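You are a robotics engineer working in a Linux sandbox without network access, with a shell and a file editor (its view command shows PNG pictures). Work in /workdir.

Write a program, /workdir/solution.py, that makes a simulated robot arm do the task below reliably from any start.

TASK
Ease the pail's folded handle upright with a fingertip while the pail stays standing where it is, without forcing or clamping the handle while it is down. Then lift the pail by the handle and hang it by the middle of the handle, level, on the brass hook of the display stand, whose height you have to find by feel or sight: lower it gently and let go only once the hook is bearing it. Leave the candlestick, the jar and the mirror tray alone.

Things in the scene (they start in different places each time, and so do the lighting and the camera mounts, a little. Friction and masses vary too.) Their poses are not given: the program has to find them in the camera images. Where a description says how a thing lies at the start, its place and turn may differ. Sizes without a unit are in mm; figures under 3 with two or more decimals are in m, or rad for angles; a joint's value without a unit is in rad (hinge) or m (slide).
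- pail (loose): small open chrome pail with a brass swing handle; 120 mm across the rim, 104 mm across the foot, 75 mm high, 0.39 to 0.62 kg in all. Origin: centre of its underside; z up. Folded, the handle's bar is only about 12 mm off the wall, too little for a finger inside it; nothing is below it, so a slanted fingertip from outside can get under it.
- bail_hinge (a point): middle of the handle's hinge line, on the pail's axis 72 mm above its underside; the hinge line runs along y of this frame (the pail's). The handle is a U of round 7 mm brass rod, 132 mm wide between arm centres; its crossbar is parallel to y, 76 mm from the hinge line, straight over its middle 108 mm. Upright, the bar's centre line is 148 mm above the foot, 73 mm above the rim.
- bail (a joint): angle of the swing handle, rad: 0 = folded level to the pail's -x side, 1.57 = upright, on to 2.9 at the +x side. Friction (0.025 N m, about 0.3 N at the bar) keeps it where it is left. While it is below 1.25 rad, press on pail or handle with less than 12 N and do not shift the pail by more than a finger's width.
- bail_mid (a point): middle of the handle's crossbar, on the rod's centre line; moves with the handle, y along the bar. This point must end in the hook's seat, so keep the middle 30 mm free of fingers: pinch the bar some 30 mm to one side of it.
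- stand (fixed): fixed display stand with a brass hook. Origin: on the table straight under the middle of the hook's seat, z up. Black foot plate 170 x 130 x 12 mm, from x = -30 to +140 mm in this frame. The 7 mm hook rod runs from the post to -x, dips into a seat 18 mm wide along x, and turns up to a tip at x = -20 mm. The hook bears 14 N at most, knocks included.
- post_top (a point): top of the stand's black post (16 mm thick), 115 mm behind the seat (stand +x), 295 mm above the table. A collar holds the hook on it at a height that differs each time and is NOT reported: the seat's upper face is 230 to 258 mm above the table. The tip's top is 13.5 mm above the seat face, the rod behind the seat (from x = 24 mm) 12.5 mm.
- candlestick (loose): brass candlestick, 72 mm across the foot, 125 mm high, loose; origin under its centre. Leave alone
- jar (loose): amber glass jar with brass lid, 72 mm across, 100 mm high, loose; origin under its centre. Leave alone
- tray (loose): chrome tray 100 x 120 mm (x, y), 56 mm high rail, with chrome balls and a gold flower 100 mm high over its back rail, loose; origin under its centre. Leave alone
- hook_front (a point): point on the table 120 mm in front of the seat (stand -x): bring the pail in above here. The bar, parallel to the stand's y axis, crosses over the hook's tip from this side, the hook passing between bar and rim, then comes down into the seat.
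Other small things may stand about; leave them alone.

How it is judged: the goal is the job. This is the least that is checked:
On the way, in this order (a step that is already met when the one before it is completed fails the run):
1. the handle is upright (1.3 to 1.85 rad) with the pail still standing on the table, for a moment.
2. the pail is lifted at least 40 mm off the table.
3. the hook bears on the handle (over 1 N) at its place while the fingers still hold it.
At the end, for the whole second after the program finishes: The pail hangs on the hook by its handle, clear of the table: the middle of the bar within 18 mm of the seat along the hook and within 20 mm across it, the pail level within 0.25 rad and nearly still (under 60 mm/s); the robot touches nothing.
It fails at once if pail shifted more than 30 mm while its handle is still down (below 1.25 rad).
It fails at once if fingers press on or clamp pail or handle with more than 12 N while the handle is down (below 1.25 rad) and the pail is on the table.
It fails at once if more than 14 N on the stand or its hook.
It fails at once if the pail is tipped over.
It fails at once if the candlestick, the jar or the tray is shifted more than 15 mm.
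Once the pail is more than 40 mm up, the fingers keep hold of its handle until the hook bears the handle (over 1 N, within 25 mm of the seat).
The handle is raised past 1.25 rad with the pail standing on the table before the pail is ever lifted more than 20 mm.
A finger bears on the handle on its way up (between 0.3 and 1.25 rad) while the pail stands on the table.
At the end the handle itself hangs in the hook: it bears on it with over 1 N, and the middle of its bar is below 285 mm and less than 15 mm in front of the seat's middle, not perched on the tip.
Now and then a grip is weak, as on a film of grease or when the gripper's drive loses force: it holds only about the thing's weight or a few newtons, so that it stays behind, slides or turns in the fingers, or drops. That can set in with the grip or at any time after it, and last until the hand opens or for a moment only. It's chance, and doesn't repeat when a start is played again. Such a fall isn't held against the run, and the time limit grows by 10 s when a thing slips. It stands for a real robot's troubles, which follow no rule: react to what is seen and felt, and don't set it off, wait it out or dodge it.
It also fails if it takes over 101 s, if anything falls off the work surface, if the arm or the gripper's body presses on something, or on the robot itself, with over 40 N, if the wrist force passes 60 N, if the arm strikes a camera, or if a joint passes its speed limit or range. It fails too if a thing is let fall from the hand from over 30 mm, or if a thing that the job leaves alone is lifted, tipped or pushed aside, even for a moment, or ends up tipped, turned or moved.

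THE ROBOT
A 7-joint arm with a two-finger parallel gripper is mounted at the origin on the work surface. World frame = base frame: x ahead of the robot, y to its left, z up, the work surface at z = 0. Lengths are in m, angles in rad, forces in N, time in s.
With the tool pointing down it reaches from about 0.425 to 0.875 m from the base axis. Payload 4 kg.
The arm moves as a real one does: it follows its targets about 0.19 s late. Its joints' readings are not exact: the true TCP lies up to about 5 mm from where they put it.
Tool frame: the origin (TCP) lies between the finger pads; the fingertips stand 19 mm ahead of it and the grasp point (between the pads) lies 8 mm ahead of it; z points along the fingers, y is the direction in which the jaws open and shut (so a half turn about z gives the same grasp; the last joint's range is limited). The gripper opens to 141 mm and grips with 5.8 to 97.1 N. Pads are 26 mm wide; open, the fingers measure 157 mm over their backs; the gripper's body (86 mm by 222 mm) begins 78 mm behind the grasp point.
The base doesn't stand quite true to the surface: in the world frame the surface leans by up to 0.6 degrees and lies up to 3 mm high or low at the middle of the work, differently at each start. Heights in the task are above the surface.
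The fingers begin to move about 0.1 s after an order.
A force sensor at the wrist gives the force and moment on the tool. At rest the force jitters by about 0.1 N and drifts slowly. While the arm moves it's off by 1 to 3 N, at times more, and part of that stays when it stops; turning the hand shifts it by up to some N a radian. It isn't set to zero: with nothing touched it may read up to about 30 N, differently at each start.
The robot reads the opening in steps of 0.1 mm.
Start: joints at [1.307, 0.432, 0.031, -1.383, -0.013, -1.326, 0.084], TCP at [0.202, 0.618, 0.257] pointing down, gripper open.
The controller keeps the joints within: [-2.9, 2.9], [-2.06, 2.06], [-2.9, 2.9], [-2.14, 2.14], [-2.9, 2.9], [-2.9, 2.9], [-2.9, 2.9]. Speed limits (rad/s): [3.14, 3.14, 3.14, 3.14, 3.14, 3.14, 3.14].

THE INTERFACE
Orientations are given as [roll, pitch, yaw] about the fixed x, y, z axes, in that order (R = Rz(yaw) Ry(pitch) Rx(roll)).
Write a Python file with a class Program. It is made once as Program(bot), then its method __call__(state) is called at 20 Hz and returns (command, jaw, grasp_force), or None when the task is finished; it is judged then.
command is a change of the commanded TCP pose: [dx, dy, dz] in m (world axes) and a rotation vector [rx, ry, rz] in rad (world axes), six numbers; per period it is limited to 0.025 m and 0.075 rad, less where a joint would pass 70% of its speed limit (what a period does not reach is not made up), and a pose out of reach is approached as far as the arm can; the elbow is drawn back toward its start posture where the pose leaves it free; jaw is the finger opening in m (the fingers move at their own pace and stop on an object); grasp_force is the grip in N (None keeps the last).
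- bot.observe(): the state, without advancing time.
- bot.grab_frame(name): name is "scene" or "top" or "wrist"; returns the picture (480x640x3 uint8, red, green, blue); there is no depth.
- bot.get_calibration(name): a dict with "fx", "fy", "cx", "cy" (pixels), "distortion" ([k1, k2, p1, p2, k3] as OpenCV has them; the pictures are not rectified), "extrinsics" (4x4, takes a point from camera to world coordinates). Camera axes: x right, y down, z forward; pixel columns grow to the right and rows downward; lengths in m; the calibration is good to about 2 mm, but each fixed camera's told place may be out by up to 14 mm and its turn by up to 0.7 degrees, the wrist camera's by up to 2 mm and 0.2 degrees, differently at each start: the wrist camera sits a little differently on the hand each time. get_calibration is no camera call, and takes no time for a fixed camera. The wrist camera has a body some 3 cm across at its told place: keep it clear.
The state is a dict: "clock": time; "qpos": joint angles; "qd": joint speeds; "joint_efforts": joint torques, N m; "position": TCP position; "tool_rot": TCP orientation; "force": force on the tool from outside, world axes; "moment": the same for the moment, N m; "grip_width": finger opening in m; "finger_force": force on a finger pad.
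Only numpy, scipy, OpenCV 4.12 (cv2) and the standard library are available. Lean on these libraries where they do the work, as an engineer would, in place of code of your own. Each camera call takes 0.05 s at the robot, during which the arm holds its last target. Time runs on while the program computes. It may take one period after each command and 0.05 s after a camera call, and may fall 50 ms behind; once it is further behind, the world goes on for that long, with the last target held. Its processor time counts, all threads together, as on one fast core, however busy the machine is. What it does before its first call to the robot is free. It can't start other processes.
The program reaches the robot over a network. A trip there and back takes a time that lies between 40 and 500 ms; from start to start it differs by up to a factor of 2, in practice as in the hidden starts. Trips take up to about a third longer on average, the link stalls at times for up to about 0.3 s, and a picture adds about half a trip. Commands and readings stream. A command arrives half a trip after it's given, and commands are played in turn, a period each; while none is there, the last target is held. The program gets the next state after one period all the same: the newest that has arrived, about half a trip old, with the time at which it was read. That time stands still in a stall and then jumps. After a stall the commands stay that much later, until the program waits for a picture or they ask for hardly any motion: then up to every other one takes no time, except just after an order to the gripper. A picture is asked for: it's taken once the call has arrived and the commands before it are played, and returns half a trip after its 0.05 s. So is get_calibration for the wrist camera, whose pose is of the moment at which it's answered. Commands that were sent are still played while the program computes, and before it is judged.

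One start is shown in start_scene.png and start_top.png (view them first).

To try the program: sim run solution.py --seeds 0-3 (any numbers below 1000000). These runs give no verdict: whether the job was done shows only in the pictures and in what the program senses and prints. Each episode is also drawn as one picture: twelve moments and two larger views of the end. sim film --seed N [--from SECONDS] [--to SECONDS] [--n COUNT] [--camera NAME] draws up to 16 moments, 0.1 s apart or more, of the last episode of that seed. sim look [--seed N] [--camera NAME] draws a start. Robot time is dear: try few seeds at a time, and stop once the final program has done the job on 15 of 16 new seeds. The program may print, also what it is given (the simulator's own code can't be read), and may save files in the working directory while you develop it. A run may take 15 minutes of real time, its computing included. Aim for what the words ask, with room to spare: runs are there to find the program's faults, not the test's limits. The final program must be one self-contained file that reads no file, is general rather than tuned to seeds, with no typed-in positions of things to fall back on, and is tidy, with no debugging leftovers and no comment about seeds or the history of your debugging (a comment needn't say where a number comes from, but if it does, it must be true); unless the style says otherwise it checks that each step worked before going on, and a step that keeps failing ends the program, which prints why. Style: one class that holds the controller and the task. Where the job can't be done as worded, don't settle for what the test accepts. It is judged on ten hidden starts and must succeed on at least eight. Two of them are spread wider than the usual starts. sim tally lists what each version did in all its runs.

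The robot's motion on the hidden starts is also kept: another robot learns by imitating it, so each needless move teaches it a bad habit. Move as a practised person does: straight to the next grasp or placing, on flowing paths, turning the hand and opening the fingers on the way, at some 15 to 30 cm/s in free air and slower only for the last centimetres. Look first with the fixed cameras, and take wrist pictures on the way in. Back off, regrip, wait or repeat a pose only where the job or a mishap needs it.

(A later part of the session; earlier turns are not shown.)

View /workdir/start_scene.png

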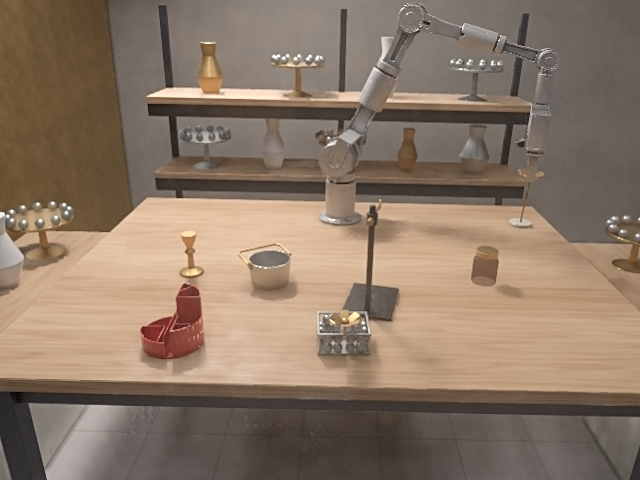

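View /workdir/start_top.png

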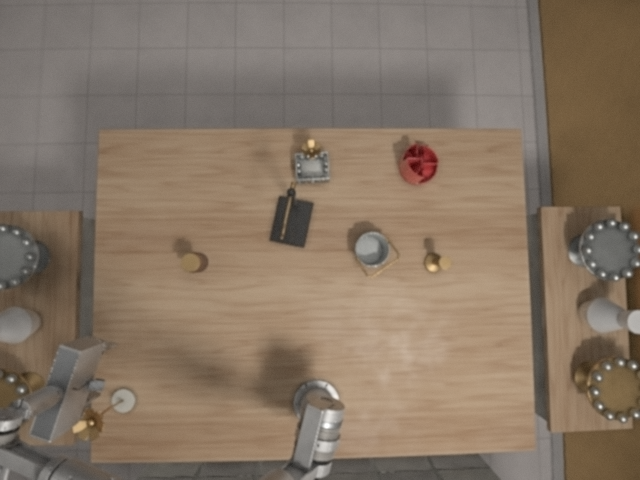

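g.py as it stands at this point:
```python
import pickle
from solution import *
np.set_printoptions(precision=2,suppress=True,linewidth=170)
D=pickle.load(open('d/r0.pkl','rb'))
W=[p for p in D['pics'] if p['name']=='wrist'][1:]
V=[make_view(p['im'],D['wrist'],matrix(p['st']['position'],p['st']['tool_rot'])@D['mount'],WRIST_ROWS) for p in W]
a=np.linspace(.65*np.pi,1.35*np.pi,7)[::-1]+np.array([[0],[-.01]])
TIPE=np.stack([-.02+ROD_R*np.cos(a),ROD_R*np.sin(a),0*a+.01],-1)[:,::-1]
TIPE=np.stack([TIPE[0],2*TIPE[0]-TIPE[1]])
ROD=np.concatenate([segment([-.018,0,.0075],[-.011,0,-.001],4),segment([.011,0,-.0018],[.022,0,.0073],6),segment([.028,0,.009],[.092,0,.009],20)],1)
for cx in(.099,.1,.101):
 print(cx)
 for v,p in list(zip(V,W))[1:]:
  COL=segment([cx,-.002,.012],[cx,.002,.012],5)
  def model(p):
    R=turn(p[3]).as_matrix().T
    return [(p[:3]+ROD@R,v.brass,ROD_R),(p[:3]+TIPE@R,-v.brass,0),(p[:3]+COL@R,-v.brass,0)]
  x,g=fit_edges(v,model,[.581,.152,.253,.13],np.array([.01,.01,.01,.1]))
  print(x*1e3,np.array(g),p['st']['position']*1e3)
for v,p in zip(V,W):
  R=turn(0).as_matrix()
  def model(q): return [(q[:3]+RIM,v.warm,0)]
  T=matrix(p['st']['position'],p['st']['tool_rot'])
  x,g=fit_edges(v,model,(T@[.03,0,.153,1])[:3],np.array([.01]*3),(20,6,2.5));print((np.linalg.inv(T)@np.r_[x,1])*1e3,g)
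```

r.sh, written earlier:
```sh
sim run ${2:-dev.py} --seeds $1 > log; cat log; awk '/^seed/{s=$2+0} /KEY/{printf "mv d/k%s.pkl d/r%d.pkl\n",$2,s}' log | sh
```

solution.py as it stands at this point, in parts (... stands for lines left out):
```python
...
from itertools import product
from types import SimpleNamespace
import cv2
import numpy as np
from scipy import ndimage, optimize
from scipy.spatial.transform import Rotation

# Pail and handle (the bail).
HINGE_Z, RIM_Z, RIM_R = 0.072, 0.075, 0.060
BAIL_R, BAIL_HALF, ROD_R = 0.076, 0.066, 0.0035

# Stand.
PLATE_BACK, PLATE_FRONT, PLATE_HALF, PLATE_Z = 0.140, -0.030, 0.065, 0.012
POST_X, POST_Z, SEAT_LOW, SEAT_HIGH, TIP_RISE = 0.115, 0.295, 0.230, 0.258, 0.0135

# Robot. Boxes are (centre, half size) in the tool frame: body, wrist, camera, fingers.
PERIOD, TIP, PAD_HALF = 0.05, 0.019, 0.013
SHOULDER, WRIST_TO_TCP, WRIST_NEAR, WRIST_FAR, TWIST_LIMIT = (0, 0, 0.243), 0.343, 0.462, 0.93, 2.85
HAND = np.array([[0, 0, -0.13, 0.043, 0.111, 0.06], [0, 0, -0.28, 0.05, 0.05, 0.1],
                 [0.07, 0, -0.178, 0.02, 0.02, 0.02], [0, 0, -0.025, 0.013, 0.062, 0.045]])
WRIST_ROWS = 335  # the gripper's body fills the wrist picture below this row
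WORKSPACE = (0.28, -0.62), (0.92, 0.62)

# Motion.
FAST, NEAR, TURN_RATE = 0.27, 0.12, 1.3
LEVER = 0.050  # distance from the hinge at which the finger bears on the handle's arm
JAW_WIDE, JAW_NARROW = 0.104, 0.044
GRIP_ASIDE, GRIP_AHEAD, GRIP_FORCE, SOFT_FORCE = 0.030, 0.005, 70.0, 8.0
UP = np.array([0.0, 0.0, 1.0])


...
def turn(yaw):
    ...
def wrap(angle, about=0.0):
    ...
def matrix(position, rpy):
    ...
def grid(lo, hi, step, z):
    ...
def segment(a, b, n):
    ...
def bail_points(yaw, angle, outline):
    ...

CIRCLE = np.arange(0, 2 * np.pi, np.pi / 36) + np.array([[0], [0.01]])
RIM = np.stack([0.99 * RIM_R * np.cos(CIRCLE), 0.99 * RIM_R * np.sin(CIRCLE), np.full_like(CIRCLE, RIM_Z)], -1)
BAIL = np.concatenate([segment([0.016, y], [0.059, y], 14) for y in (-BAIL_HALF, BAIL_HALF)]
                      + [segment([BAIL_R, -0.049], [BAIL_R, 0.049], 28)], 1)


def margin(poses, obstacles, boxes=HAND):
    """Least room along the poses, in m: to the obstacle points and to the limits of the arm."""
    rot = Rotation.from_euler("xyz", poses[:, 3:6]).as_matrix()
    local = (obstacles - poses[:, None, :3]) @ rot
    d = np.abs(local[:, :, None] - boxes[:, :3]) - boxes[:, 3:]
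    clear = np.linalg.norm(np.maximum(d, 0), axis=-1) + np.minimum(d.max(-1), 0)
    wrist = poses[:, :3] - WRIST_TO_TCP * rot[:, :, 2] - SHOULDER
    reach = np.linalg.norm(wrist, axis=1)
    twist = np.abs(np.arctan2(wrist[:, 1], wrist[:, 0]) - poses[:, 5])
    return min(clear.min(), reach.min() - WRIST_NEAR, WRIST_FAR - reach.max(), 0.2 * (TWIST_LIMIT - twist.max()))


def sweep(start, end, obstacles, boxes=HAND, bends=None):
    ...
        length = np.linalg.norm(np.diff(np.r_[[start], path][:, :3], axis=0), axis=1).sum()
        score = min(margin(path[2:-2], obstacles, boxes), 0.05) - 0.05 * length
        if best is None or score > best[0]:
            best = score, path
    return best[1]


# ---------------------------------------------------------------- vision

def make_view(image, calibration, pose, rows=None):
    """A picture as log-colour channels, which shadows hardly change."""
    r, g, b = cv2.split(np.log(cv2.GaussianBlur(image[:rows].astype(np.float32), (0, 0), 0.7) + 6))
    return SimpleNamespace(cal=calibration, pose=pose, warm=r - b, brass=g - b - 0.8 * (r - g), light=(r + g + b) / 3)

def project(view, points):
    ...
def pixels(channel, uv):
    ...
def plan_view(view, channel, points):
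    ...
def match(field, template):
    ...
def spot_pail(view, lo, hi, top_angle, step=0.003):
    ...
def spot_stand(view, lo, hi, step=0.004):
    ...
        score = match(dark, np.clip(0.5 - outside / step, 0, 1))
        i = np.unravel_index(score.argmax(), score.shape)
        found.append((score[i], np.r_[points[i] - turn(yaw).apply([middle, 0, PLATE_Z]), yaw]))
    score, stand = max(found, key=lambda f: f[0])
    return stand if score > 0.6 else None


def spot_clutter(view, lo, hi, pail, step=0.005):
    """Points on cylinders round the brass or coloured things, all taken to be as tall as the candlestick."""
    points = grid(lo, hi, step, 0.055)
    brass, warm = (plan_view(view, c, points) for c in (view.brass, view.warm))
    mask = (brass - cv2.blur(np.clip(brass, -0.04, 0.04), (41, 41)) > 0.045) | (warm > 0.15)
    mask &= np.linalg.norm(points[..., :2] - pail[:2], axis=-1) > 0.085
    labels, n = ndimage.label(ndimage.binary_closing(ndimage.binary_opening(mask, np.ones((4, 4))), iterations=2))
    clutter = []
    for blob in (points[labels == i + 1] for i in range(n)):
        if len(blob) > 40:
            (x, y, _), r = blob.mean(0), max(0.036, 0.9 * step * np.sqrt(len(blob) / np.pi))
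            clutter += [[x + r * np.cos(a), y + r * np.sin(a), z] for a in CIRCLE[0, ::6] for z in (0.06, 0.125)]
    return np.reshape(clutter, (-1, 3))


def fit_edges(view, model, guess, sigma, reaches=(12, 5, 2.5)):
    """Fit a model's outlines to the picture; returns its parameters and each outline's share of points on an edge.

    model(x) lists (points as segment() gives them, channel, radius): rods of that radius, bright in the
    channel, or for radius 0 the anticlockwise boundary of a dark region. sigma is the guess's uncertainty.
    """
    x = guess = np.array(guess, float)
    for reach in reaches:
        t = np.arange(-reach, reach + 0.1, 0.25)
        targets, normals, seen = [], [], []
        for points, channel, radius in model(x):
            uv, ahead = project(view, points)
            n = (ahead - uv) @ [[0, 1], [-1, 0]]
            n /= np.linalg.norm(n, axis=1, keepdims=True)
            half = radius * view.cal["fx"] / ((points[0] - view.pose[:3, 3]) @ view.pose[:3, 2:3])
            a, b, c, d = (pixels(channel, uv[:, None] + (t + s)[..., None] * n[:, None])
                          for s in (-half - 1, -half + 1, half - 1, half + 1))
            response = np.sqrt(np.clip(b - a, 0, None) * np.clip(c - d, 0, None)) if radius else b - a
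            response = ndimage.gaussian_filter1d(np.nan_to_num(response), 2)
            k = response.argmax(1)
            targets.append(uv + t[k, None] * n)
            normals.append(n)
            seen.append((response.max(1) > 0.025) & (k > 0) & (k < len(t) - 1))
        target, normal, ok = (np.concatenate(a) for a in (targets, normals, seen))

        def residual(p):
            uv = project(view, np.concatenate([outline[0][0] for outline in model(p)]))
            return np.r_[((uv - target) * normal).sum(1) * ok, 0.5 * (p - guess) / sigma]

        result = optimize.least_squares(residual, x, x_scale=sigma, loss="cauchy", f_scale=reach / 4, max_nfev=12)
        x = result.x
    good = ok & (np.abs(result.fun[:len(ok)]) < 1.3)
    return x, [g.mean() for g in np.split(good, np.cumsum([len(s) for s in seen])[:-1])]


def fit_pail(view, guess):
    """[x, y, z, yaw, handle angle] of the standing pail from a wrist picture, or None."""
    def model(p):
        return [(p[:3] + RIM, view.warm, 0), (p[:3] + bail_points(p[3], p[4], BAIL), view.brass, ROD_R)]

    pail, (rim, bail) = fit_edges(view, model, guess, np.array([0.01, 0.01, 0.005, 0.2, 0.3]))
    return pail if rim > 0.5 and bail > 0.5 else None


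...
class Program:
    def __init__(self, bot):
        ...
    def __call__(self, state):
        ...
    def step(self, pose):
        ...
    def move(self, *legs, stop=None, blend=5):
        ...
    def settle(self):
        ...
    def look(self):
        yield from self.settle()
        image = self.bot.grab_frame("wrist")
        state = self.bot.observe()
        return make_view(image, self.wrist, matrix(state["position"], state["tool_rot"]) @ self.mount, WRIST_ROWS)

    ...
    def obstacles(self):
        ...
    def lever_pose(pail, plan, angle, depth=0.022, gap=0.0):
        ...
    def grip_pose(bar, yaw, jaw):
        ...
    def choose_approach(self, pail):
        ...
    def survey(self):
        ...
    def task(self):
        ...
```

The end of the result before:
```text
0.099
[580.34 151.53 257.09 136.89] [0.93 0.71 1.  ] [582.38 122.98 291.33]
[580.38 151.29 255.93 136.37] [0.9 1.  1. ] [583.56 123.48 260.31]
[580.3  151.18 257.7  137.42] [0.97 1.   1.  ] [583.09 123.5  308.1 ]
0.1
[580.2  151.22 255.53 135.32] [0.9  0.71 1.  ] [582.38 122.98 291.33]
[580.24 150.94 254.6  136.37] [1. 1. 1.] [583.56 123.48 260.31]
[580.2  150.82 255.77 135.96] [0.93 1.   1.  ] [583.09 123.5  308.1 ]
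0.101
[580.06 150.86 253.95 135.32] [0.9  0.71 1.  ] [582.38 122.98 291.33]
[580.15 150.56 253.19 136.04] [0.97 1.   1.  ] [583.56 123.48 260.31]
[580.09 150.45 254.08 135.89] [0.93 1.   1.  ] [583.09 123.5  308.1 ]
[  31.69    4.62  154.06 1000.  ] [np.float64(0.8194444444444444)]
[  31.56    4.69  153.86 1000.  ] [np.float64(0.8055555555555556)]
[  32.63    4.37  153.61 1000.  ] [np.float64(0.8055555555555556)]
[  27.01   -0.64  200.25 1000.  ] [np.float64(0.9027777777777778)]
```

```bash
cd /workdir; python3 - <<'E'
s=open('solution.py').read()
def rep(a,b):
    global s
    assert s.count(a)==1,a
    s=s.replace(a,b)
def between(a,b,new):
    global s
    i=s.index(a);j=s.index(b,i) if b else len(s)
    s=s[:i]+new+s[j:]
rep("BAIL_R, BAIL_HALF, ROD_R = 0.076, 0.066, 0.0035","BAIL_R, BAIL_HALF, ROD_R = 0.076, 0.066, 0.0035\nBAR_Z = HINGE_Z + BAIL_R")
rep("POST_X, POST_Z, SEAT_LOW, SEAT_HIGH, TIP_RISE = 0.115, 0.295, 0.230, 0.258, 0.0135",
"POST_X, POST_Z, COLLAR_X, HOOK_FRONT = 0.115, 0.295, 0.102, -0.120\nSEAT_LOW, SEAT_HIGH, TIP_RISE = 0.230, 0.258, 0.0135")
between("FAST, NEAR","UP =",'''FAST, CARRY, NEAR, CREEP = 0.27, 0.21, 0.11, 0.003  # m/s
RATES = np.array([0.7, 0.7, 1.3])  # rad/s in roll, pitch and yaw
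LEVER = 0.050  # distance from the hinge at which the finger bears on the handle's arm
UPRIGHT = 1.2  # from this angle on the closing fingers finish raising the handle
JAW_WIDE, JAW_NARROW = 0.104, 0.022
GRIP_ASIDE, GRIP_AHEAD, GRIP_FORCE, SOFT_FORCE = 0.030, 0.005, 70.0, 8.0
ROOM = 0.04  # clearance that the planning aims for
ATTEMPTS = 5
''')
rep("\nWRIST_ROWS","\nLOAD = np.array([[GRIP_ASIDE, 0, 0.115, 0.066, 0.06, 0.04], [GRIP_ASIDE, 0, 0.04, 0.07, 0.005, 0.04]])  # the held pail\nWRIST_ROWS")
between("def margin","# ---------------------------------------------------------------- vision",'''PLATE = np.concatenate([segment([0.045, -PLATE_HALF, PLATE_Z], [0.134, -PLATE_HALF, PLATE_Z], 12),
                        segment([PLATE_BACK, -0.06, PLATE_Z], [PLATE_BACK, 0.06, PLATE_Z], 20),
                        segment([0.134, PLATE_HALF, PLATE_Z], [0.045, PLATE_HALF, PLATE_Z], 12)], 1)
# The hook about the middle of the seat's face: its rod, the round end of its tip and its entry into the collar.
HOOK = np.concatenate([segment([-0.018, 0, 0.0075], [-0.011, 0, -0.001], 4),
                       segment([0.011, 0, -0.0018], [0.022, 0, 0.0073], 6),
                       segment([0.028, 0, 0.009], [0.092, 0, 0.009], 16)], 1)
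HOOK_TIP = RIM[:, 24:49:3] * [ROD_R / RIM_R, ROD_R / RIM_R, 0] + [-0.020, 0, TIP_RISE - ROD_R]
HOOK_ROOT = segment([COLLAR_X, -0.002, 0.012], [COLLAR_X, 0.002, 0.012], 7)


def margins(poses, obstacles, boxes=HAND):
    """The room at each pose, in m: to the obstacle points and to the limits of the arm."""
    rot = Rotation.from_euler("xyz", poses[:, 3:6]).as_matrix()
    local = (obstacles - poses[:, None, :3]) @ rot
    d = np.abs(local[:, :, None] - boxes[:, :3]) - boxes[:, 3:]
    clear = np.linalg.norm(np.maximum(d, 0), axis=-1) + np.minimum(d.max(-1), 0)
    wrist = poses[:, :3] - WRIST_TO_TCP * rot[:, :, 2] - SHOULDER
    reach = np.linalg.norm(wrist, axis=1)
    twist = np.abs(np.arctan2(wrist[:, 1], wrist[:, 0]) - poses[:, 5])
    return np.min([clear.min((1, 2)), 1.3 * (reach - WRIST_NEAR), WRIST_FAR - reach, 0.2 * (TWIST_LIMIT - twist)], 0)


def crowding(room):
    return (np.clip(1 - room / ROOM, 0, None) ** 3).sum()


def sweep(start, end, obstacles, bends, boxes=HAND):
    """The best of a family of smooth curves: short, yet clear. A bend offsets the two Bezier control points."""
    t = np.linspace(0, 1, 21)[:, None]

    def curve(first, second):
        path = start + t * (end - start)
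        path[:, :3] += 3 * t * (1 - t) * ((1 - t) * first + t * second)
        return path

    def cost(path):
        length = np.linalg.norm(np.diff(path[:, :3], axis=0), axis=1).sum()
        return length + 0.3 * crowding(margins(path, obstacles, boxes))

    middle, span = (start[:2] + end[:2]) / 2, np.linalg.norm(end[:2] - start[:2]) / 2
    distance = np.linalg.norm(obstacles[:, :2] - middle, axis=1)
    obstacles = obstacles[distance <= max(span + 0.25, distance.min())]
    return min((curve(*bend) for bend in bends), key=cost)


def shifted(pose, offset=0.0, jaw=None):
    return np.r_[pose[:3] + offset, pose[3:6], pose[6] if jaw is None else jaw]


''')
rep("], 1)\n\n\nPLATE =","], 1)\nPLATE =")
between("def spot_clutter","def fit_edges",'''def spot_clutter(view, lo, hi, pail, stand, step=0.005):
    """Obstacle points: brass or coloured things as tall as the candlestick, grey ones as tall as the tray's rail."""
    points = grid(lo, hi, step, 0.055)
    brass, warm = (plan_view(view, c, points) for c in (view.brass, view.warm))
    off_pail = np.linalg.norm(points[..., :2] - pail[:2], axis=-1) > 0.085
    off_plate = (np.abs((points - stand[:3]) @ turn(stand[3]).as_matrix() - [0.055, 0, 0])[..., :2] > [0.1, 0.085]).any(-1)
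    grey = ndimage.binary_opening((warm < -0.2) & off_pail & off_plate, np.ones((4, 4)))
    clutter = list(points[grey & ~ndimage.binary_erosion(grey)][::3])
    coloured = (brass - cv2.blur(np.clip(brass, -0.04, 0.04), (41, 41)) > 0.045) | (warm > 0.15)
    coloured = ndimage.binary_opening(coloured & off_pail, np.ones((4, 4)))
    labels, n = ndimage.label(ndimage.binary_closing(coloured, iterations=2))
    for blob in (points[labels == i + 1] for i in range(n)):
        if len(blob) > 40:
            (x, y, _), r = blob.mean(0), max(0.036, 0.9 * step * np.sqrt(len(blob) / np.pi))
            clutter += [[x + r * np.cos(a), y + r * np.sin(a), z] for a in CIRCLE[0, ::8] for z in (0.06, 0.125)]
    return np.reshape(clutter, (-1, 3))


''')
between("def fit_pail",None,'''def find_pail(view, near, span, top_angle):
    """[x, y, z, yaw, handle angle] of the standing pail in a wrist picture, or None."""
    def model(p):
        return [(p[:3] + RIM, view.warm, 0), (p[:3] + bail_points(p[3], p[4], BAIL), view.brass, ROD_R)]

    rough = spot_pail(view, near[:2] - span, near[:2] + span, top_angle)
    if rough is None:
        return None
    pail, (rim, bail) = fit_edges(view, model, rough, np.array([0.01, 0.01, 0.005, 0.2, 0.3]))
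    if pail[4] > np.pi / 2:
        pail[3:] = wrap(pail[3] + np.pi), np.pi - pail[4]
    return pail if rim > 0.5 and bail > 0.5 else None


def find_rim(view, origin):
    """The origin of a level pail, from its rim, if it is near the one expected. Else None."""
    origin, (rim,) = fit_edges(view, lambda p: [(p + RIM, view.warm, 0)], origin, np.full(3, 0.01), (30, 12, 5, 2.5))
    return origin if rim > 0.45 else None


def find_stand(view, stand):
    """[x, y, z, yaw] of the stand and the seat's height, from in front of the hook. None if not seen."""
    black, brass_dark = view.light + view.warm, -view.brass

    def plate(p):
        return [(p[:3] + PLATE @ turn(p[3]).as_matrix().T, black, 0)]

    def whole(p):
        seat, rot = p[:3] + p[4] * UP, turn(p[3]).as_matrix().T
        return plate(p) + [(seat + HOOK[:, :14] @ rot, view.brass, ROD_R), (seat + HOOK_TIP @ rot, brass_dark, 0)]

    stand, _ = fit_edges(view, plate, stand, np.array([0.01, 0.01, 0.003, 0.1]), (24, 10, 4))
    p, (edges, rod, tip) = fit_edges(view, whole, np.r_[stand, (SEAT_LOW + SEAT_HIGH) / 2],
                                     np.array([0.003, 0.003, 0.003, 0.03, 0.012]), (18, 8, 4))
    return (p[:4], np.clip(p[4], SEAT_LOW, SEAT_HIGH)) if edges > 0.4 and rod + tip > 0.7 else None


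def find_seat(view, seat, yaw):
    """The middle of the seat's face, from above it, where the hook's length gives its height. None if not seen."""
    brass_dark = -view.brass

    def model(p):
        rot = turn(p[3]).as_matrix().T
        return [(p[:3] + HOOK @ rot, view.brass, ROD_R), (p[:3] + HOOK_TIP @ rot, brass_dark, 0),
                (p[:3] + HOOK_ROOT @ rot, brass_dark, 0)]

    p, shares = fit_edges(view, model, np.r_[seat, yaw], np.array([0.005, 0.005, 0.008, 0.05]), (16, 8, 4, 2.5))
    return p[:3] if min(shares) > 0.4 else None


# ---------------------------------------------------------------- controller and task

class Program:
    """The task is a generator that yields one command a period."""

    def __init__(self, bot):
        self.bot = bot
        self.state = bot.observe()
        self.aim = np.r_[self.state["position"], self.state["tool_rot"], self.state["grip_width"]]
        self.aim[3] = wrap(self.aim[3], np.pi)
        self.squeeze = SOFT_FORCE
        self.steps = self.task()

    def __call__(self, state):
        self.state = state
        try:
            return next(self.steps), self.aim[6], self.squeeze
        except StopIteration:
            return None
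        except RuntimeError as reason:
            print("Giving up:", reason)
            return None

    # ---- motion and sensing

    def step(self, pose):
        """The command that takes the target to the pose."""
        old, self.aim = self.aim, np.array(pose)
        spin = Rotation.from_euler("xyz", pose[3:6]) * Rotation.from_euler("xyz", old[3:6]).inv()
        return np.r_[pose[:3] - old[:3], spin.as_rotvec()]

    def move(self, *legs, stop=None, blend=4):
        """Flow through legs of (poses, speed), corners rounded. Returns False if stop() cut the move short."""
        poses, times = [self.aim], [0.0]
        for path, speed in legs:
            for pose in np.atleast_2d(path):
                d = pose - poses[-1]
                times.append(times[-1] + max(np.linalg.norm(d[:3]) / speed, np.linalg.norm(d[3:6] / RATES), 1e-6))
                poses.append(pose)
        ticks = PERIOD * np.arange(1 - blend, np.ceil(times[-1] / PERIOD) + blend + 1)
        track = np.stack([np.interp(ticks, times, column) for column in np.transpose(poses)], 1)
        window = np.hanning(2 * blend + 3)[1:-1]
        for pose in ndimage.convolve1d(track, window / window.sum(), axis=0, mode="nearest"):
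            if stop and stop():
                return False
            yield self.step(pose)
        return True

    def until(self, condition, limit):
        """Hold still until the condition is met or limit seconds have passed; returns the condition."""
        end = self.state["clock"] + limit
        while not condition() and self.state["clock"] < end:
            yield self.step(self.aim)
        return condition()

    def settle(self):
        """Let the arm catch up with its target; returns the mean vertical force of the last moments."""
        trail = []

        def still():
            now = self.state
            trail.append(now)
            past = [s for s in trail if s["clock"] < now["clock"] - 0.09]
            return (now["clock"] > trail[0]["clock"] + 0.2
                    and np.linalg.norm(now["position"] - past[-1]["position"]) < 0.0007)

        yield from self.until(still, 1.5)
        self.rebase()
        return np.mean([s["force"][2] for s in trail[-4:]])

    def rebase(self):
        """Count the target from where the arm is, which takes the play of the joints out of the next move."""
        self.aim[:3], self.aim[3:6] = self.state["position"], wrap(self.state["tool_rot"], self.aim[3:6])

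    def look(self):
        self.resting_force = yield from self.settle()
        image = self.bot.grab_frame("wrist")
        self.state = self.bot.observe()
        self.rebase()
        return make_view(image, self.wrist, matrix(self.aim[:3], self.aim[3:6]) @ self.mount, WRIST_ROWS)

    def bump_guard(self, limit):
        start = self.state["force"]
        return lambda: np.linalg.norm(self.state["force"] - start) > limit

    def hand_empty(self):
        return self.state["grip_width"] < 0.003

    def grip_failing(self):
        return self.hand_empty() or self.state["finger_force"] < 0.3 * self.squeeze

    # ---- planning

    def obstacles(self):
        hook = [[x, 0, z] for x in np.linspace(-0.025, 0.16, 8) for z in (SEAT_LOW - 0.007, SEAT_HIGH + TIP_RISE)]
        post = [[POST_X - 0.008, 0, z] for z in np.linspace(0.02, POST_Z, 8)]
        plate = [[x, y, PLATE_Z] for x in np.linspace(PLATE_FRONT, PLATE_BACK, 4) for y in (-PLATE_HALF, 0, PLATE_HALF)]
        return np.r_[self.stand[:3] + turn(self.stand[3]).apply(hook + post + plate), self.clutter]

    @staticmethod
    def lever_pose(pail, plan, angle, depth, gap=0.0):
        """The slanted hand with one finger's edge gap short of the handle's arm, its tip depth beyond that arm."""
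        rise = np.clip((angle - pail[4]) / max(np.pi / 2 - pail[4], 0.3), 0, 1)
        jaw = np.clip(2 * (LEVER * np.cos(angle) + ROD_R * np.sin(angle)), JAW_NARROW, JAW_WIDE)
        rpy = [np.pi + plan.roll * (1 - rise), -plan.slant, wrap(pail[3] - plan.side * np.pi / 2, plan.yaw)]
        edge, across, along = Rotation.from_euler("xyz", rpy).as_matrix().T
        forward = turn(pail[3]).apply([1, 0, 0])
        normal = plan.side * np.cross(along, UP * np.sin(angle) - forward * np.cos(angle))
        rod = pail[:3] + bail_points(pail[3], angle, np.array([LEVER, plan.side * BAIL_HALF]))
        touch = rod - (ROD_R + gap) * normal / np.linalg.norm(normal)
        return np.r_[touch + (depth - TIP) * along - PAD_HALF * edge - plan.side * jaw / 2 * across, rpy, jaw]

    def hover_pose(self, pail, plan):
        return shifted(self.lever_pose(pail, plan, pail[4], -0.11, 0.006), jaw=JAW_WIDE)

    @staticmethod
    def grip_pose(bar, yaw, jaw=0.0, slant=0.0):
        """The hand on the bar whose middle is given, the wrist camera towards that middle."""
        rpy = [np.pi, -slant, yaw]
        pinch = bar - turn(yaw).apply([GRIP_ASIDE + 0.012 * slant, 0, 0])
        return np.r_[pinch - Rotation.from_euler("xyz", rpy).apply([0, 0, GRIP_AHEAD]), rpy, jaw]

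    def choose_approach(self, pail):
        """The side and lean of the hand that leave most room. Its grip is slanted only if upright it is hemmed in."""
        obstacles, plans = self.obstacles(), []
        for side in (1, -1):
            yaw = wrap(pail[3] - side * np.pi / 2, np.arctan2(pail[1], pail[0]))
            upright, slanted = (margins(self.grip_pose(pail[:3] + BAR_Z * UP, yaw, slant=s)[None], obstacles)
                                for s in (0, 0.55))
            hemmed = upright[0] < min(0.012, slanted[0])
            for slant, roll in product((0.52, 0.40), (0, -0.15, 0.15)):
                plan = SimpleNamespace(side=side, slant=slant, roll=roll, yaw=yaw, grip_slant=0.55 * hemmed)
                room = slanted if hemmed else upright
                if pail[4] < UPRIGHT:
                    poses = [self.lever_pose(pail, plan, pail[4], depth, 0.006) for depth in (-0.11, -0.04, 0.024)]
                    room = np.r_[room, margins(np.array(poses + [self.lever_pose(pail, plan, 1.4, 0.02)]), obstacles)]
                plan.room = room.min()
                plan.cost = crowding(room) + 0.2 * hemmed - 0.25 * slant + 0.1 * abs(roll) + 0.01 * abs(yaw - self.aim[5])
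                plans.append(plan)
        plan = min(plans, key=lambda p: p.cost)
        if plan.room < -0.008:
            raise RuntimeError("there is no room for the hand at the pail's handle")
        return plan

    def travel(self, end, pail):
        """A free-air path for the empty hand."""
        around = pail[:3] + np.r_[RIM[0, ::9], bail_points(pail[3], pail[4], BAIL[0, ::4])]
        size = min(1.0, 0.3 + np.linalg.norm(end[:3] - self.aim[:3]) + 0.2 * abs(end[5] - self.aim[5]))
        offsets = [size * np.array([-x, 0, z]) for x in (0, 0.08, 0.16) for z in (0.04, 0.12, 0.22)]
        return sweep(self.aim, end, np.r_[self.obstacles(), around], [(k * o, o) for o in offsets for k in (0.4, 1)])

    # ---- steps of the task

    def survey(self):
        """Find everything roughly with the overhead camera; returns the pail."""
        self.wrist = self.bot.get_calibration("wrist")
        state = self.bot.observe()
        self.mount = np.linalg.inv(matrix(state["position"], state["tool_rot"])) @ self.wrist["extrinsics"]
        calibration = self.bot.get_calibration("top")
        for _ in range(3):
            view = make_view(self.bot.grab_frame("top"), calibration, np.array(calibration["extrinsics"]))
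            pail, self.stand = spot_pail(view, *WORKSPACE, 0.45), spot_stand(view, *WORKSPACE)
            if pail is not None and self.stand is not None:
                self.clutter = spot_clutter(view, *WORKSPACE, pail, self.stand)
                return pail
        raise RuntimeError("the overhead camera does not show the " + ("pail" if pail is None else "stand"))

    def inspect(self, rough, plan):
        """Go to the start of the slanted approach and measure the pail from there."""
        yield from self.move((self.travel(self.hover_pose(rough, plan), rough), FAST), blend=6)
        for _ in range(2):
            pail = find_pail((yield from self.look()), rough, 0.13, rough[4] + 0.5)
            if pail is not None and abs(wrap(pail[3] - rough[3])) < 0.7:
                return pail
        return None

    def raise_handle(self, pail, plan):
        """Slide a fingertip under the handle's arm and follow its arc, the open fingers closing in on either side."""
        depths, angles = np.linspace(0.024, 0.018, 14), np.linspace(pail[4], 1.42, 14)
        arc = [self.lever_pose(pail, plan, angle, depth) for angle, depth in zip(angles, depths)]
        above, under = (self.lever_pose(pail, plan, pail[4], depth, 0.006) for depth in (-0.035, 0.026))
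        grip = self.grip_pose(pail[:3] + BAR_Z * UP, arc[-1][5], JAW_NARROW - 0.004, plan.grip_slant)
        if not (yield from self.move((above, 0.17), (under, 0.08), (arc[:3], 0.035), (arc[3:], 0.06), (grip, NEAR),
                                     stop=self.bump_guard(9.0), blend=3)):
            yield from self.move((shifted(above, jaw=self.aim[6]), NEAR))
            return False
        return True

    def reach_bar(self, pail, plan):
        """Come down astride a handle that is already up."""
        grip = self.grip_pose(pail[:3] + BAR_Z * UP, plan.yaw, 0.03 + 2 * BAIL_R * np.cos(pail[4]), plan.grip_slant)
        above = shifted(grip, -0.04 * matrix(grip[:3], grip[3:6])[:3, 2])
        yield from self.move((self.travel(above, pail), CARRY), (grip, NEAR))
        return True

    def pinch(self):
        """Close softly, and grip hard only with the upright bar between the pads."""
        self.empty_force = yield from self.settle()
        self.aim[6] = 0.0
        yield from self.until(lambda: self.state["grip_width"] < 0.009 and self.state["finger_force"] > 3
                              or self.hand_empty(), 1.5)
        if not 0.004 < self.state["grip_width"] < 0.009:
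            return False
        self.squeeze = GRIP_FORCE
        return (yield from self.until(lambda: self.state["finger_force"] > 0.7 * GRIP_FORCE, 0.7))

    def release(self, jaw):
        self.aim[6], self.squeeze = jaw, SOFT_FORCE
        if not (yield from self.until(lambda: self.state["grip_width"] > 0.02, 2.0)):
            raise RuntimeError("the gripper does not open")

    def carry_path(self, start, end):
        back = turn(self.stand[3]).apply([-1, 0, 0])
        bends = [(z * UP + k * x * back, x * back + z * UP / 2)
                 for x in (0.02, 0.08, 0.16) for z in (0.0, 0.05, 0.14) for k in (0, 1)]
        return sweep(start, end, self.obstacles(), bends, np.r_[HAND, LOAD])

    def bar_in_hand(self, view):
        """The middle of the held bar, from the rim under it. None if the pail has slid or turned in the fingers."""
        tool = matrix(self.aim[:3], self.aim[3:6])
        expected = np.array([GRIP_ASIDE, 0, GRIP_AHEAD])
        origin = find_rim(view, tool[:3, 3] + tool[:3, :3] @ expected - BAR_Z * UP)
        if origin is None:
            return None
        slip = (origin + BAR_Z * UP - tool[:3, 3]) @ tool[:3, :3] - expected
        if abs(slip[0]) > 0.008 or abs(slip[2]) > 0.007:
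            return None
        return tool[:3, 3] + tool[:3, :3] @ (expected + slip * [0.5, 0, 1])

    def bring_to_hook(self):
        """Carry the pail round to the front of the hook, check the grip there and cross the tip.

        Returns the seat's place as seen from the front, or None if the grip has given way.
        """
        yaw = wrap(self.stand[3] + np.pi / 2 * np.sign(np.sin(self.aim[5] - self.stand[3])), self.aim[5])
        height = (SEAT_LOW + SEAT_HIGH) / 2 + 0.04
        front, near = (self.grip_pose(self.stand[:3] + turn(self.stand[3]).apply([x, 0, height]), yaw)
                       for x in (HOOK_FRONT, -0.085))
        lift = shifted(self.aim, 0.02 * UP)
        if not (yield from self.move((lift, 0.07), (self.carry_path(lift, front), CARRY), (near, NEAR),
                                     stop=self.grip_failing, blend=5)):
            return None
        for _ in range(2):
            view = yield from self.look()
            bar = self.bar_in_hand(view)
            if bar is None or self.grip_failing():
                return None
            found = find_stand(view, self.stand)
            if found:
                break
        else:
            print("The hook is not to be seen.")
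            return None
        self.stand, height = found
        seat = self.stand[:3] + height * UP
        over = shifted(self.aim, seat + 0.034 * UP - bar)
        over[5] = wrap(self.stand[3] + np.pi / 2 * np.sign(np.sin(yaw - self.stand[3])), yaw)
        bumped = self.bump_guard(7.0)
        crossed = yield from self.move((over, NEAR), stop=lambda: self.hand_empty() or bumped())
        return seat if crossed else None

    def lower_onto_hook(self, seat):
        """Lower the bar into the seat, the last millimetres by feel. Returns whether the hook bears the pail."""
        view = yield from self.look()
        bar, measured = self.bar_in_hand(view), find_seat(view, seat, self.stand[3])
        doubt = 0.003 + 0.006 * (measured is None) + 0.016 * (bar is None)
        self.seat = seat = seat if measured is None else measured
        if bar is None:
            bar = self.aim[:3] + turn(self.aim[5]).apply([GRIP_ASIDE, 0, -GRIP_AHEAD])
        loaded = self.resting_force
        weight = np.clip(self.empty_force - loaded, 3.8, 6.1)
        touch = shifted(self.aim, seat + ROD_R * UP - bar)

        def borne():
            return self.state["force"][2] - loaded

        yield from self.move((shifted(touch, (doubt + 0.001) * UP), 0.07), blend=3,
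                             stop=lambda: self.hand_empty() or borne() > 4.0)
        for _ in range(ATTEMPTS):
            clock = None
            while borne() < (0.7 * weight if self.squeeze == SOFT_FORCE else 1.3):
                if self.hand_empty() or self.state["position"][2] < touch[2] - doubt - 0.008:
                    return False
                fresh, clock = self.state["clock"] != clock, self.state["clock"]
                yield self.step(shifted(self.aim, -CREEP * PERIOD * fresh * UP))
            resting = yield from self.settle()
            if self.hand_empty():
                return False
            if resting - loaded > 0.6 * weight:
                return True
            if resting - loaded > 1.0:
                self.squeeze = SOFT_FORCE  # lets the bar pivot between the pads and lie level on the hook
        return False

    def put_back(self, home):
        """Stand a badly held pail where it started, keeping the hand's hold and slant."""
        yaw = wrap(home[3] + np.pi / 2 * np.sign(np.sin(self.aim[5] - home[3])), self.aim[5])
        down = self.grip_pose(home[:3] + (BAR_Z + 0.001) * UP, yaw, slant=-self.aim[4])
        legs = []
        if np.linalg.norm(self.aim[:2] - down[:2]) > 0.03:
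            start = shifted(self.aim, max(down[2] + 0.03 - self.aim[2], 0) * UP)
            local = turn(self.stand[3]).inv().apply(start[:3] - self.stand[:3])
            if local[0] > HOOK_FRONT and abs(local[1]) < 0.08:
                if local[2] > SEAT_LOW:
                    start[2] = max(start[2], self.stand[2] + SEAT_HIGH + 0.035)
                legs.append((start, NEAR))
                start = shifted(start, turn(self.stand[3]).apply([HOOK_FRONT - local[0], 0, 0]))
            legs += [(start, NEAR), (self.carry_path(start, shifted(down, 0.05 * UP)), CARRY)]
        if self.aim[2] > down[2] + 0.028 or legs:
            yield from self.move(*legs, (shifted(down, 0.028 * UP), NEAR), stop=self.hand_empty)
        if not self.hand_empty():
            self.squeeze = 1.5 * SOFT_FORCE  # lets a tilted pail right itself as it lands
            yield from self.move((down, 0.05), stop=self.hand_empty)
            yield from self.settle()

    def hangs(self, view):
        expected = self.seat + (ROD_R - BAR_Z) * UP
        origin = find_rim(view, expected)
        return origin is not None and np.linalg.norm((origin - expected)[:2]) < 0.016 and abs(origin[2] - expected[2]) < 0.009

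    def relocate(self):
        """After a mishap, look down on the place where the pail was last; returns the pail."""
        below = self.state["position"] + turn(self.aim[5]).apply([GRIP_ASIDE, 0, 0])
        yield from self.release(JAW_WIDE)
        for height in (0.25, 0.37):
            above = np.r_[self.aim[:2], max(self.aim[2], height), self.aim[3:]]
            yield from self.move((above, CARRY))
            pail = find_pail((yield from self.look()), below, 0.22, np.pi / 2 + 0.05)
            if pail is not None:
                return pail
        raise RuntimeError("the pail is not standing anywhere under the hand")

    def task(self):
        pail, home = self.survey(), None
        for _ in range(ATTEMPTS):
            plan = self.choose_approach(pail)
            if pail[4] < UPRIGHT:
                rough, pail = pail, (yield from self.inspect(pail, plan))
                if pail is None:
                    raise RuntimeError("the wrist camera does not show the pail and its handle")
                if home is None:
                    home = pail
                    self.stand[:3] += pail[:3] - rough[:3]  # the overhead camera's error is common to all it saw
                    self.clutter += pail[:3] - rough[:3]
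                ready = yield from self.raise_handle(pail, plan)
            else:
                ready = yield from self.reach_bar(pail, plan)
            if ready and (yield from self.pinch()):
                seat = None if plan.grip_slant else (yield from self.bring_to_hook())
                if seat is not None and (yield from self.lower_onto_hook(seat)):
                    yield from self.release(0.045)
                    yield from self.move((shifted(self.aim, 0.04 * UP), 0.15), blend=3)
                    if self.hangs((yield from self.look())):
                        print("The pail hangs on the hook.")
                        return
                    print("The pail is not hanging in the seat.")
                elif self.hand_empty():
                    print("The handle slid out of the fingers.")
                else:
                    print("Setting the pail down for a new grip.")
                    yield from self.put_back(home)
            else:
                print("No firm hold on the handle.")
            pail = yield from self.relocate()
        raise RuntimeError(f"the pail is not on the hook after {ATTEMPTS} attempts")
''')
open('solution.py','w').write(s)
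s=open('dev.py').read()
s=s[:s.index('    def rest')]+'''
def spy(name):
    f=globals()[name]
    def g(*a,**k):
        r=f(*a,**k)
        if name=='fit_edges': SH.append(np.round(r[1],2))
        else: print(' ',name,r,*SH); SH.clear()
        return r
    globals()[name]=g
SH=[]
for n in ('fit_edges','find_pail','find_stand','find_seat'): spy(n)
def spym(name,gen=True):
    f=getattr(Base,name)
    def g(s,*a,**k):
        r=yield from f(s,*a,**k)
        print('%.2f'%s.state['clock'],name,r if name!='inspect' else '',s.state['position'],'Fz %.1f'%(s.state['force'][2]-getattr(s,'resting_force',0))); return r
    def h(s,*a,**k):
        r=f(s,*a,**k); print(' ',name,r if name!='bar_in_hand' or r is None else (r-s.aim[:3])@matrix(s.aim[:3],s.aim[3:6])[:3,:3]*1e3,*SH); SH.clear(); return r
    setattr(Base,name,g if gen else h)
for n in('inspect','raise_handle','reach_bar','pinch','bring_to_hook','lower_onto_hook','put_back','relocate'): spym(n)
for n in('choose_approach','bar_in_hand','survey','hangs'): spym(n,False)
'''
open('dev.py','w').write(s)
E
cat > g.py <<'E'
import pickle
from solution import *
np.set_printoptions(precision=4,suppress=True,linewidth=170)
D=pickle.load(open('d/r0.pkl','rb'))
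W=[p for p in D['pics'] if p['name']=='wrist'][1:]
V=[make_view(p['im'],D['wrist'],matrix(p['st']['position'],p['st']['tool_rot'])@D['mount'],WRIST_ROWS) for p in W]
for d in([0,0,0,0],[.012,.012,0,.08],[-.012,.012,0,-.08],[-.012,-.012,0,.08]):
  r=find_stand(V[0],W[0]['stand']+d);print(r,find_seat(V[1],r[0][:3]+r[1]*UP,r[0][3]))
for side in(1,-1):
  for a in(0,.8,1.42): print(Program.lever_pose(np.zeros(5),SimpleNamespace(side=side,slant=.52,roll=0,yaw=0),a,.02))
E
python3 g.py
```

```text
Traceback (most recent call last):
  File "/workdir/g.py", line 2, in <module>
    from solution import *
  File "/workdir/solution.py", line 28, in <module>
    LOAD = np.array([[GRIP_ASIDE, 0, 0.115, 0.066, 0.06, 0.04], [GRIP_ASIDE, 0, 0.04, 0.07, 0.005, 0.04]])  # the held pail
                      ^^^^^^^^^^
NameError: name 'GRIP_ASIDE' is not defined
```

```bash
cd /workdir; python3 - <<'E'
s=open('solution.py').read()
l=[x for x in s.split('\n') if x.startswith('LOAD')][0]
s=s.replace(l+'\n','').replace("ROOM = 0.04",l+"\nROOM = 0.04")
open('solution.py','w').write(s)
E
python3 g.py
```

```text
(array([ 0.5801,  0.1499, -0.0049,  0.1344]), np.float64(0.2562061440530356)) [0.5799 0.1505 0.2524]
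Traceback (most recent call last):
  File "/workdir/g.py", line 8, in <module>
    r=find_stand(V[0],W[0]['stand']+d);print(r,find_seat(V[1],r[0][:3]+r[1]*UP,r[0][3]))
                                                              ~^^^
TypeError: 'NoneType' object is not subscriptable
```

```bash
cd /workdir; python3 - <<'E'
s=open('solution.py').read()
def rep(a,b):
    global s
    assert s.count(a)==1,a
    s=s.replace(a,b)
rep("normal = plan.side *","normal = -plan.side *")
rep("""    stand, _ = fit_edges(view, plate, stand, np.array([0.01, 0.01, 0.003, 0.1]), (24, 10, 4))
""","""    shifts = grid([-0.027] * 2, [0.028] * 2, 0.003, 0).reshape(-1, 1, 3)
    outward = np.cross(PLATE[1] - PLATE[0], UP)[::2] * 3
    candidates = []
    for yaw in stand[3] + np.arange(-0.16, 0.17, 0.04):
        outer, inner = (pixels(black, project(view, stand[:3] + shifts + turn(yaw).apply(PLATE[0, ::2] + side)))
                        for side in (outward, -outward))
        contrast = np.clip(np.nan_to_num(outer - inner), -0.5, 0.5).mean(1)
        candidates.append((contrast.max(), np.r_[stand[:3] + shifts[contrast.argmax(), 0], yaw]))
    stand, _ = fit_edges(view, plate, max(candidates, key=lambda c: c[0])[1], np.array([0.01, 0.01, 0.002, 0.1]), (6, 3))
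""")
rep("np.clip(p[4], SEAT_LOW, SEAT_HIGH)","np.clip(p[4], SEAT_LOW - 0.004, SEAT_HIGH + 0.004)")
open('solution.py','w').write(s)
E
python3 g.py && sh r.sh 0-3
```

```text
(array([ 0.5802,  0.1499, -0.005 ,  0.1345]), np.float64(0.2562428818865898)) [0.5799 0.1505 0.2524]
(array([ 0.5802,  0.1499, -0.005 ,  0.1345]), np.float64(0.2562428818865898)) [0.5799 0.1505 0.2524]
(array([ 0.5802,  0.1499, -0.005 ,  0.1345]), np.float64(0.25624288146781793)) [0.5799 0.1505 0.2524]
(array([ 0.5802,  0.1499, -0.005 ,  0.1345]), np.float64(0.25624288168614057)) [0.5799 0.1505 0.2524]
[ 0.      0.0798  0.0629  3.1416 -0.52   -1.5708  0.1   ]
[ 0.0009  0.0795  0.099   3.1416 -0.52   -1.5708  0.0747]
[ 0.0001  0.0777  0.1136  3.1416 -0.52   -1.5708  0.022 ]
[ 0.     -0.0798  0.0629  3.1416 -0.52    1.5708  0.1   ]
[ 0.0009 -0.0795  0.099   3.1416 -0.52    1.5708  0.0747]
[ 0.0001 -0.0777  0.1136  3.1416 -0.52    1.5708  0.022 ]
seed 0: ran (35.2 s, 0.31 s of it while the program computed)
  peaks (forces smoothed over 0.04 s; joint_speed as a share of its limit): {'wrist_N': 8.94, 'joint_speed': 0.34}
  printed:
    <string>:175: RuntimeWarning: invalid value encountered in sqrt
    KEY 424970
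      survey [ 0.646  -0.191   0.     -0.2916  0.    ]
      choose_approach namespace(side=-1, slant=0.52, roll=0, yaw=np.float64(1.2792036732050933), grip_slant=np.float64(0.0), room=np.float64(0.06620279177342327), cost=np.float64(-0.12975039206120567))
      find_pail [ 0.6345 -0.1938  0.     -0.2496  0.0759] [0.88 1.  ]
    6.17 inspect  [ 0.6038 -0.3358  0.1762] Fz -0.2
    9.62 raise_handle True [ 0.6305 -0.2173  0.1494] Fz -2.8
    10.67 pinch True [ 0.6267 -0.2236  0.1532] Fz -4.0
      bar_in_hand None [0.83]
    14.09 bring_to_hook None [0.4972 0.1083 0.289 ] Fz 0.2
    Setting the pail down for a new grip.
    18.15 put_back None [ 0.63   -0.2176  0.1544] Fz 9.4
      find_pail [ 0.6432 -0.1776  0.0011 -0.239   1.5299] [0.93 0.68]
    20.23 relocate [ 0.6432 -0.1776  0.0011 -0.239   1.5299] [ 0.628  -0.2218  0.2495] Fz -0.1
      choose_approach namespace(side=-1, slant=0.52, roll=0, yaw=np.float64(1.3317549975406084), grip_slant=np.float64(0.0), room=np.float64(0.12819107178499886), cost=np.float64(-0.12990566358110006))
    21.32 reach_bar True [ 0.6366 -0.2053  0.1621] Fz -0.3
    22.62 pinch True [ 0.636  -0.2068  0.1541] Fz 1.3
      bar_in_hand [30.0426  0.      5.1564] [0.83]
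      find_stand (array([ 0.5802,  0.1505, -0.0045,  0.1333]), np.float64(0.2565157500956272)) [0.95] [0.93 0.71 1.  ]
    27.73 bring_to_hook [0.5802 0.1505 0.252 ] [0.562  0.1189 0.2905] Fz -0.8
      bar_in_hand [30.0624  0.      4.9998] [0.85]
      find_seat [0.5797 0.1509 0.252 ] [0.92 0.78 1.  ]
    32.02 lower_onto_hook True [0.5841 0.1215 0.2594] Fz 6.5
      hangs True [0.94]
    The pail hangs on the hook.
seed 1: ran (33.18 s, 0.27 s of it while the program computed)
  peaks (forces smoothed over 0.04 s; joint_speed as a share of its limit): {'wrist_N': 8.44, 'joint_speed': 0.35}
  printed:
    <string>:175: RuntimeWarning: invalid value encountered in sqrt
    KEY 119479
      survey [0.628  0.265  0.     0.6084 0.16  ]
      choose_approach namespace(side=-1, slant=0.52, roll=0, yaw=np.float64(2.17920367320509), grip_slant=np.float64(0.0), room=np.float64(0.07811073227919399), cost=np.float64(-0.12078692216139808))
      find_pail [ 0.6392  0.2428 -0.0028  0.5916  0.1049] [0.9  0.98]
    4.83 inspect  [0.7186 0.1385 0.1835] Fz 0.2
    8.28 raise_handle True [0.6563 0.2245 0.147 ] Fz 2.7
    9.48 pinch True [0.6555 0.2186 0.1514] Fz 1.8
      bar_in_hand None [0.81]
    13.83 bring_to_hook None [ 0.4942 -0.1408  0.2862] Fz -0.4
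    Setting the pail down for a new grip.
    18.23 put_back None [0.6553 0.2196 0.1521] Fz 13.4
      find_pail [ 0.6332  0.2501 -0.0018  0.5948  1.5621] [0.94 1.  ]
    20.27 relocate [ 0.6332  0.2501 -0.0018  0.5948  1.5621] [0.6554 0.2182 0.2486] Fz 0.0
      choose_approach namespace(side=-1, slant=0.52, roll=0, yaw=np.float64(2.1656460366985355), grip_slant=np.float64(0.0), room=np.float64(0.19762910042833393), cost=np.float64(-0.12996926653025606))
    21.32 reach_bar True [0.6502 0.2252 0.1636] Fz -0.6
    22.32 pinch True [0.6501 0.2249 0.1515] Fz 1.1
      bar_in_hand [30.2162  0.      5.5506] [0.75]
      find_stand (array([ 0.5842, -0.1167, -0.0142, -0.068 ]), np.float64(0.25319163399651445)) [0.91] [0.61 0.71 0.89]
    27.93 bring_to_hook [ 0.5842 -0.1167  0.239 ] [ 0.5655 -0.1457  0.2796] Fz 0.5
      bar_in_hand [30.2253  0.      5.7242] [0.78]
      find_seat [ 0.583  -0.1172  0.2395] [0.92 1.   0.57]
    30.29 lower_onto_hook True [ 0.5822 -0.1477  0.2509] Fz 5.4
      hangs True [0.86]
    The pail hangs on the hook.
seed 2: ran (35.81 s, 0.31 s of it while the program computed)
  peaks (forces smoothed over 0.04 s; joint_speed as a share of its limit): {'wrist_N': 8.05, 'joint_speed': 0.32}
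  printed:
    <string>:175: RuntimeWarning: invalid value encountered in sqrt
    KEY 031819
      survey [ 0.667  -0.146   0.     -0.2916  0.16  ]
      choose_approach namespace(side=-1, slant=0.52, roll=0, yaw=np.float64(1.2792036732050933), grip_slant=np.float64(0.0), room=np.float64(0.06337070641718327), cost=np.float64(-0.12974211665471086))
      find_pail [ 0.6557 -0.1485 -0.0037 -0.2733  0.166 ] [0.96 1.  ]
    6.18 inspect  [ 0.6245 -0.2884  0.1831] Fz -0.1
    9.59 raise_handle True [ 0.6491 -0.1731  0.1461] Fz -0.3
    10.73 pinch True [ 0.6478 -0.1777  0.1497] Fz 1.5
      bar_in_hand None [0.82]
    14.57 bring_to_hook None [0.5058 0.1538 0.285 ] Fz 0.1
    Setting the pail down for a new grip.
    18.78 put_back None [ 0.649  -0.1735  0.1511] Fz 9.6
      find_pail [ 0.6614 -0.1308 -0.0027  2.8748  1.5615] [0.9 1. ]
    20.92 relocate [ 0.6614 -0.1308 -0.0027  2.8748  1.5615] [ 0.6477 -0.1777  0.249 ] Fz 0.3
      choose_approach namespace(side=1, slant=0.52, roll=0, yaw=np.float64(1.3039597196376702), grip_slant=np.float64(0.0), room=np.float64(0.14665864483437116), cost=np.float64(-0.1299238233138692))
    22.01 reach_bar True [ 0.6541 -0.1584  0.161 ] Fz 0.3
    22.93 pinch True [ 0.6534 -0.1603  0.1506] Fz 0.8
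      bar_in_hand [30.0526  0.      6.7104] [0.82]
      find_stand (array([ 0.5944,  0.1538, -0.0039, -0.2714]), np.float64(0.2598004993038465)) [0.77] [0.75 0.71 0.89]
    28.36 bring_to_hook [0.5944 0.1538 0.2559] [0.5732 0.1294 0.2947] Fz 0.8
      bar_in_hand [30.0268 -0.      6.7799] [0.79]
      find_seat [0.5947 0.1539 0.255 ] [0.85 1.   1.  ]
    32.95 lower_onto_hook True [0.5879 0.1235 0.2626] Fz 4.4
      hangs True [0.88]
    The pail hangs on the hook.
seed 3: ran (35.06 s, 0.29 s of it while the program computed)
  peaks (forces smoothed over 0.04 s; joint_speed as a share of its limit): {'wrist_N': 10.31, 'joint_speed': 0.45}
  printed:
    <string>:175: RuntimeWarning: invalid value encountered in sqrt
    KEY 384237
      survey [0.433  0.244  0.     0.3084 0.4   ]
      choose_approach namespace(side=-1, slant=0.52, roll=0, yaw=np.float64(1.8792036732050912), grip_slant=np.float64(0.0), room=np.float64(0.08298589783810377), cost=np.float64(-0.12372776803329445))
      find_pail [ 0.4344  0.252  -0.0054  0.1698  0.2872] [0.92 0.95]
    3.89 inspect  [0.4798 0.1027 0.1941] Fz -0.4
    7.23 raise_handle True [0.4362 0.2142 0.1417] Fz -2.0
    8.69 pinch True [0.4394 0.2224 0.1485] Fz 2.2
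      bar_in_hand None [0.81]
    13.12 bring_to_hook None [ 0.4331 -0.2539  0.2835] Fz -0.1
    Setting the pail down for a new grip.
    17.86 put_back None [0.4395 0.2223 0.1488] Fz 10.5
      find_pail [ 0.4312  0.2722 -0.005   0.1672  1.5648] [0.79 1.  ]
    20.33 relocate [ 0.4312  0.2722 -0.005   0.1672  1.5648] [0.4393 0.2225 0.2498] Fz -0.3
      choose_approach namespace(side=-1, slant=0.52, roll=0, yaw=np.float64(1.738018549041965), grip_slant=np.float64(0.0), room=np.float64(0.12398904544727266), cost=np.float64(-0.12997301931619967))
    21.43 reach_bar True [0.4367 0.2437 0.1591] Fz -0.5
    22.39 pinch True [0.4359 0.2425 0.1476] Fz 1.9
      bar_in_hand [30.2279  0.      4.2171] [0.78]
      find_stand (array([ 0.5182, -0.2393, -0.0079, -0.2067]), np.float64(0.2395834510906117)) [0.8] [0.73 0.5  1.  ]
    28.18 bring_to_hook [ 0.5182 -0.2393  0.2317] [ 0.5036 -0.2673  0.2711] Fz -0.6
      bar_in_hand [30.2461 -0.      4.0811] [0.79]
      find_seat [ 0.5179 -0.2387  0.2354] [0.96 1.   1.  ]
    32.19 lower_onto_hook True [ 0.5114 -0.2683  0.2406] Fz 4.2
      hangs True [0.9]
    The pail hangs on the hook.
seed 0 drawn, picture: /workdir/pics/film_30_0.png
seed 1 drawn, picture: /workdir/pics/film_30_1.png
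seed 2 drawn, picture: /workdir/pics/film_30_2.png
seed 3 drawn, picture: /workdir/pics/film_30_3.png
4 run
```

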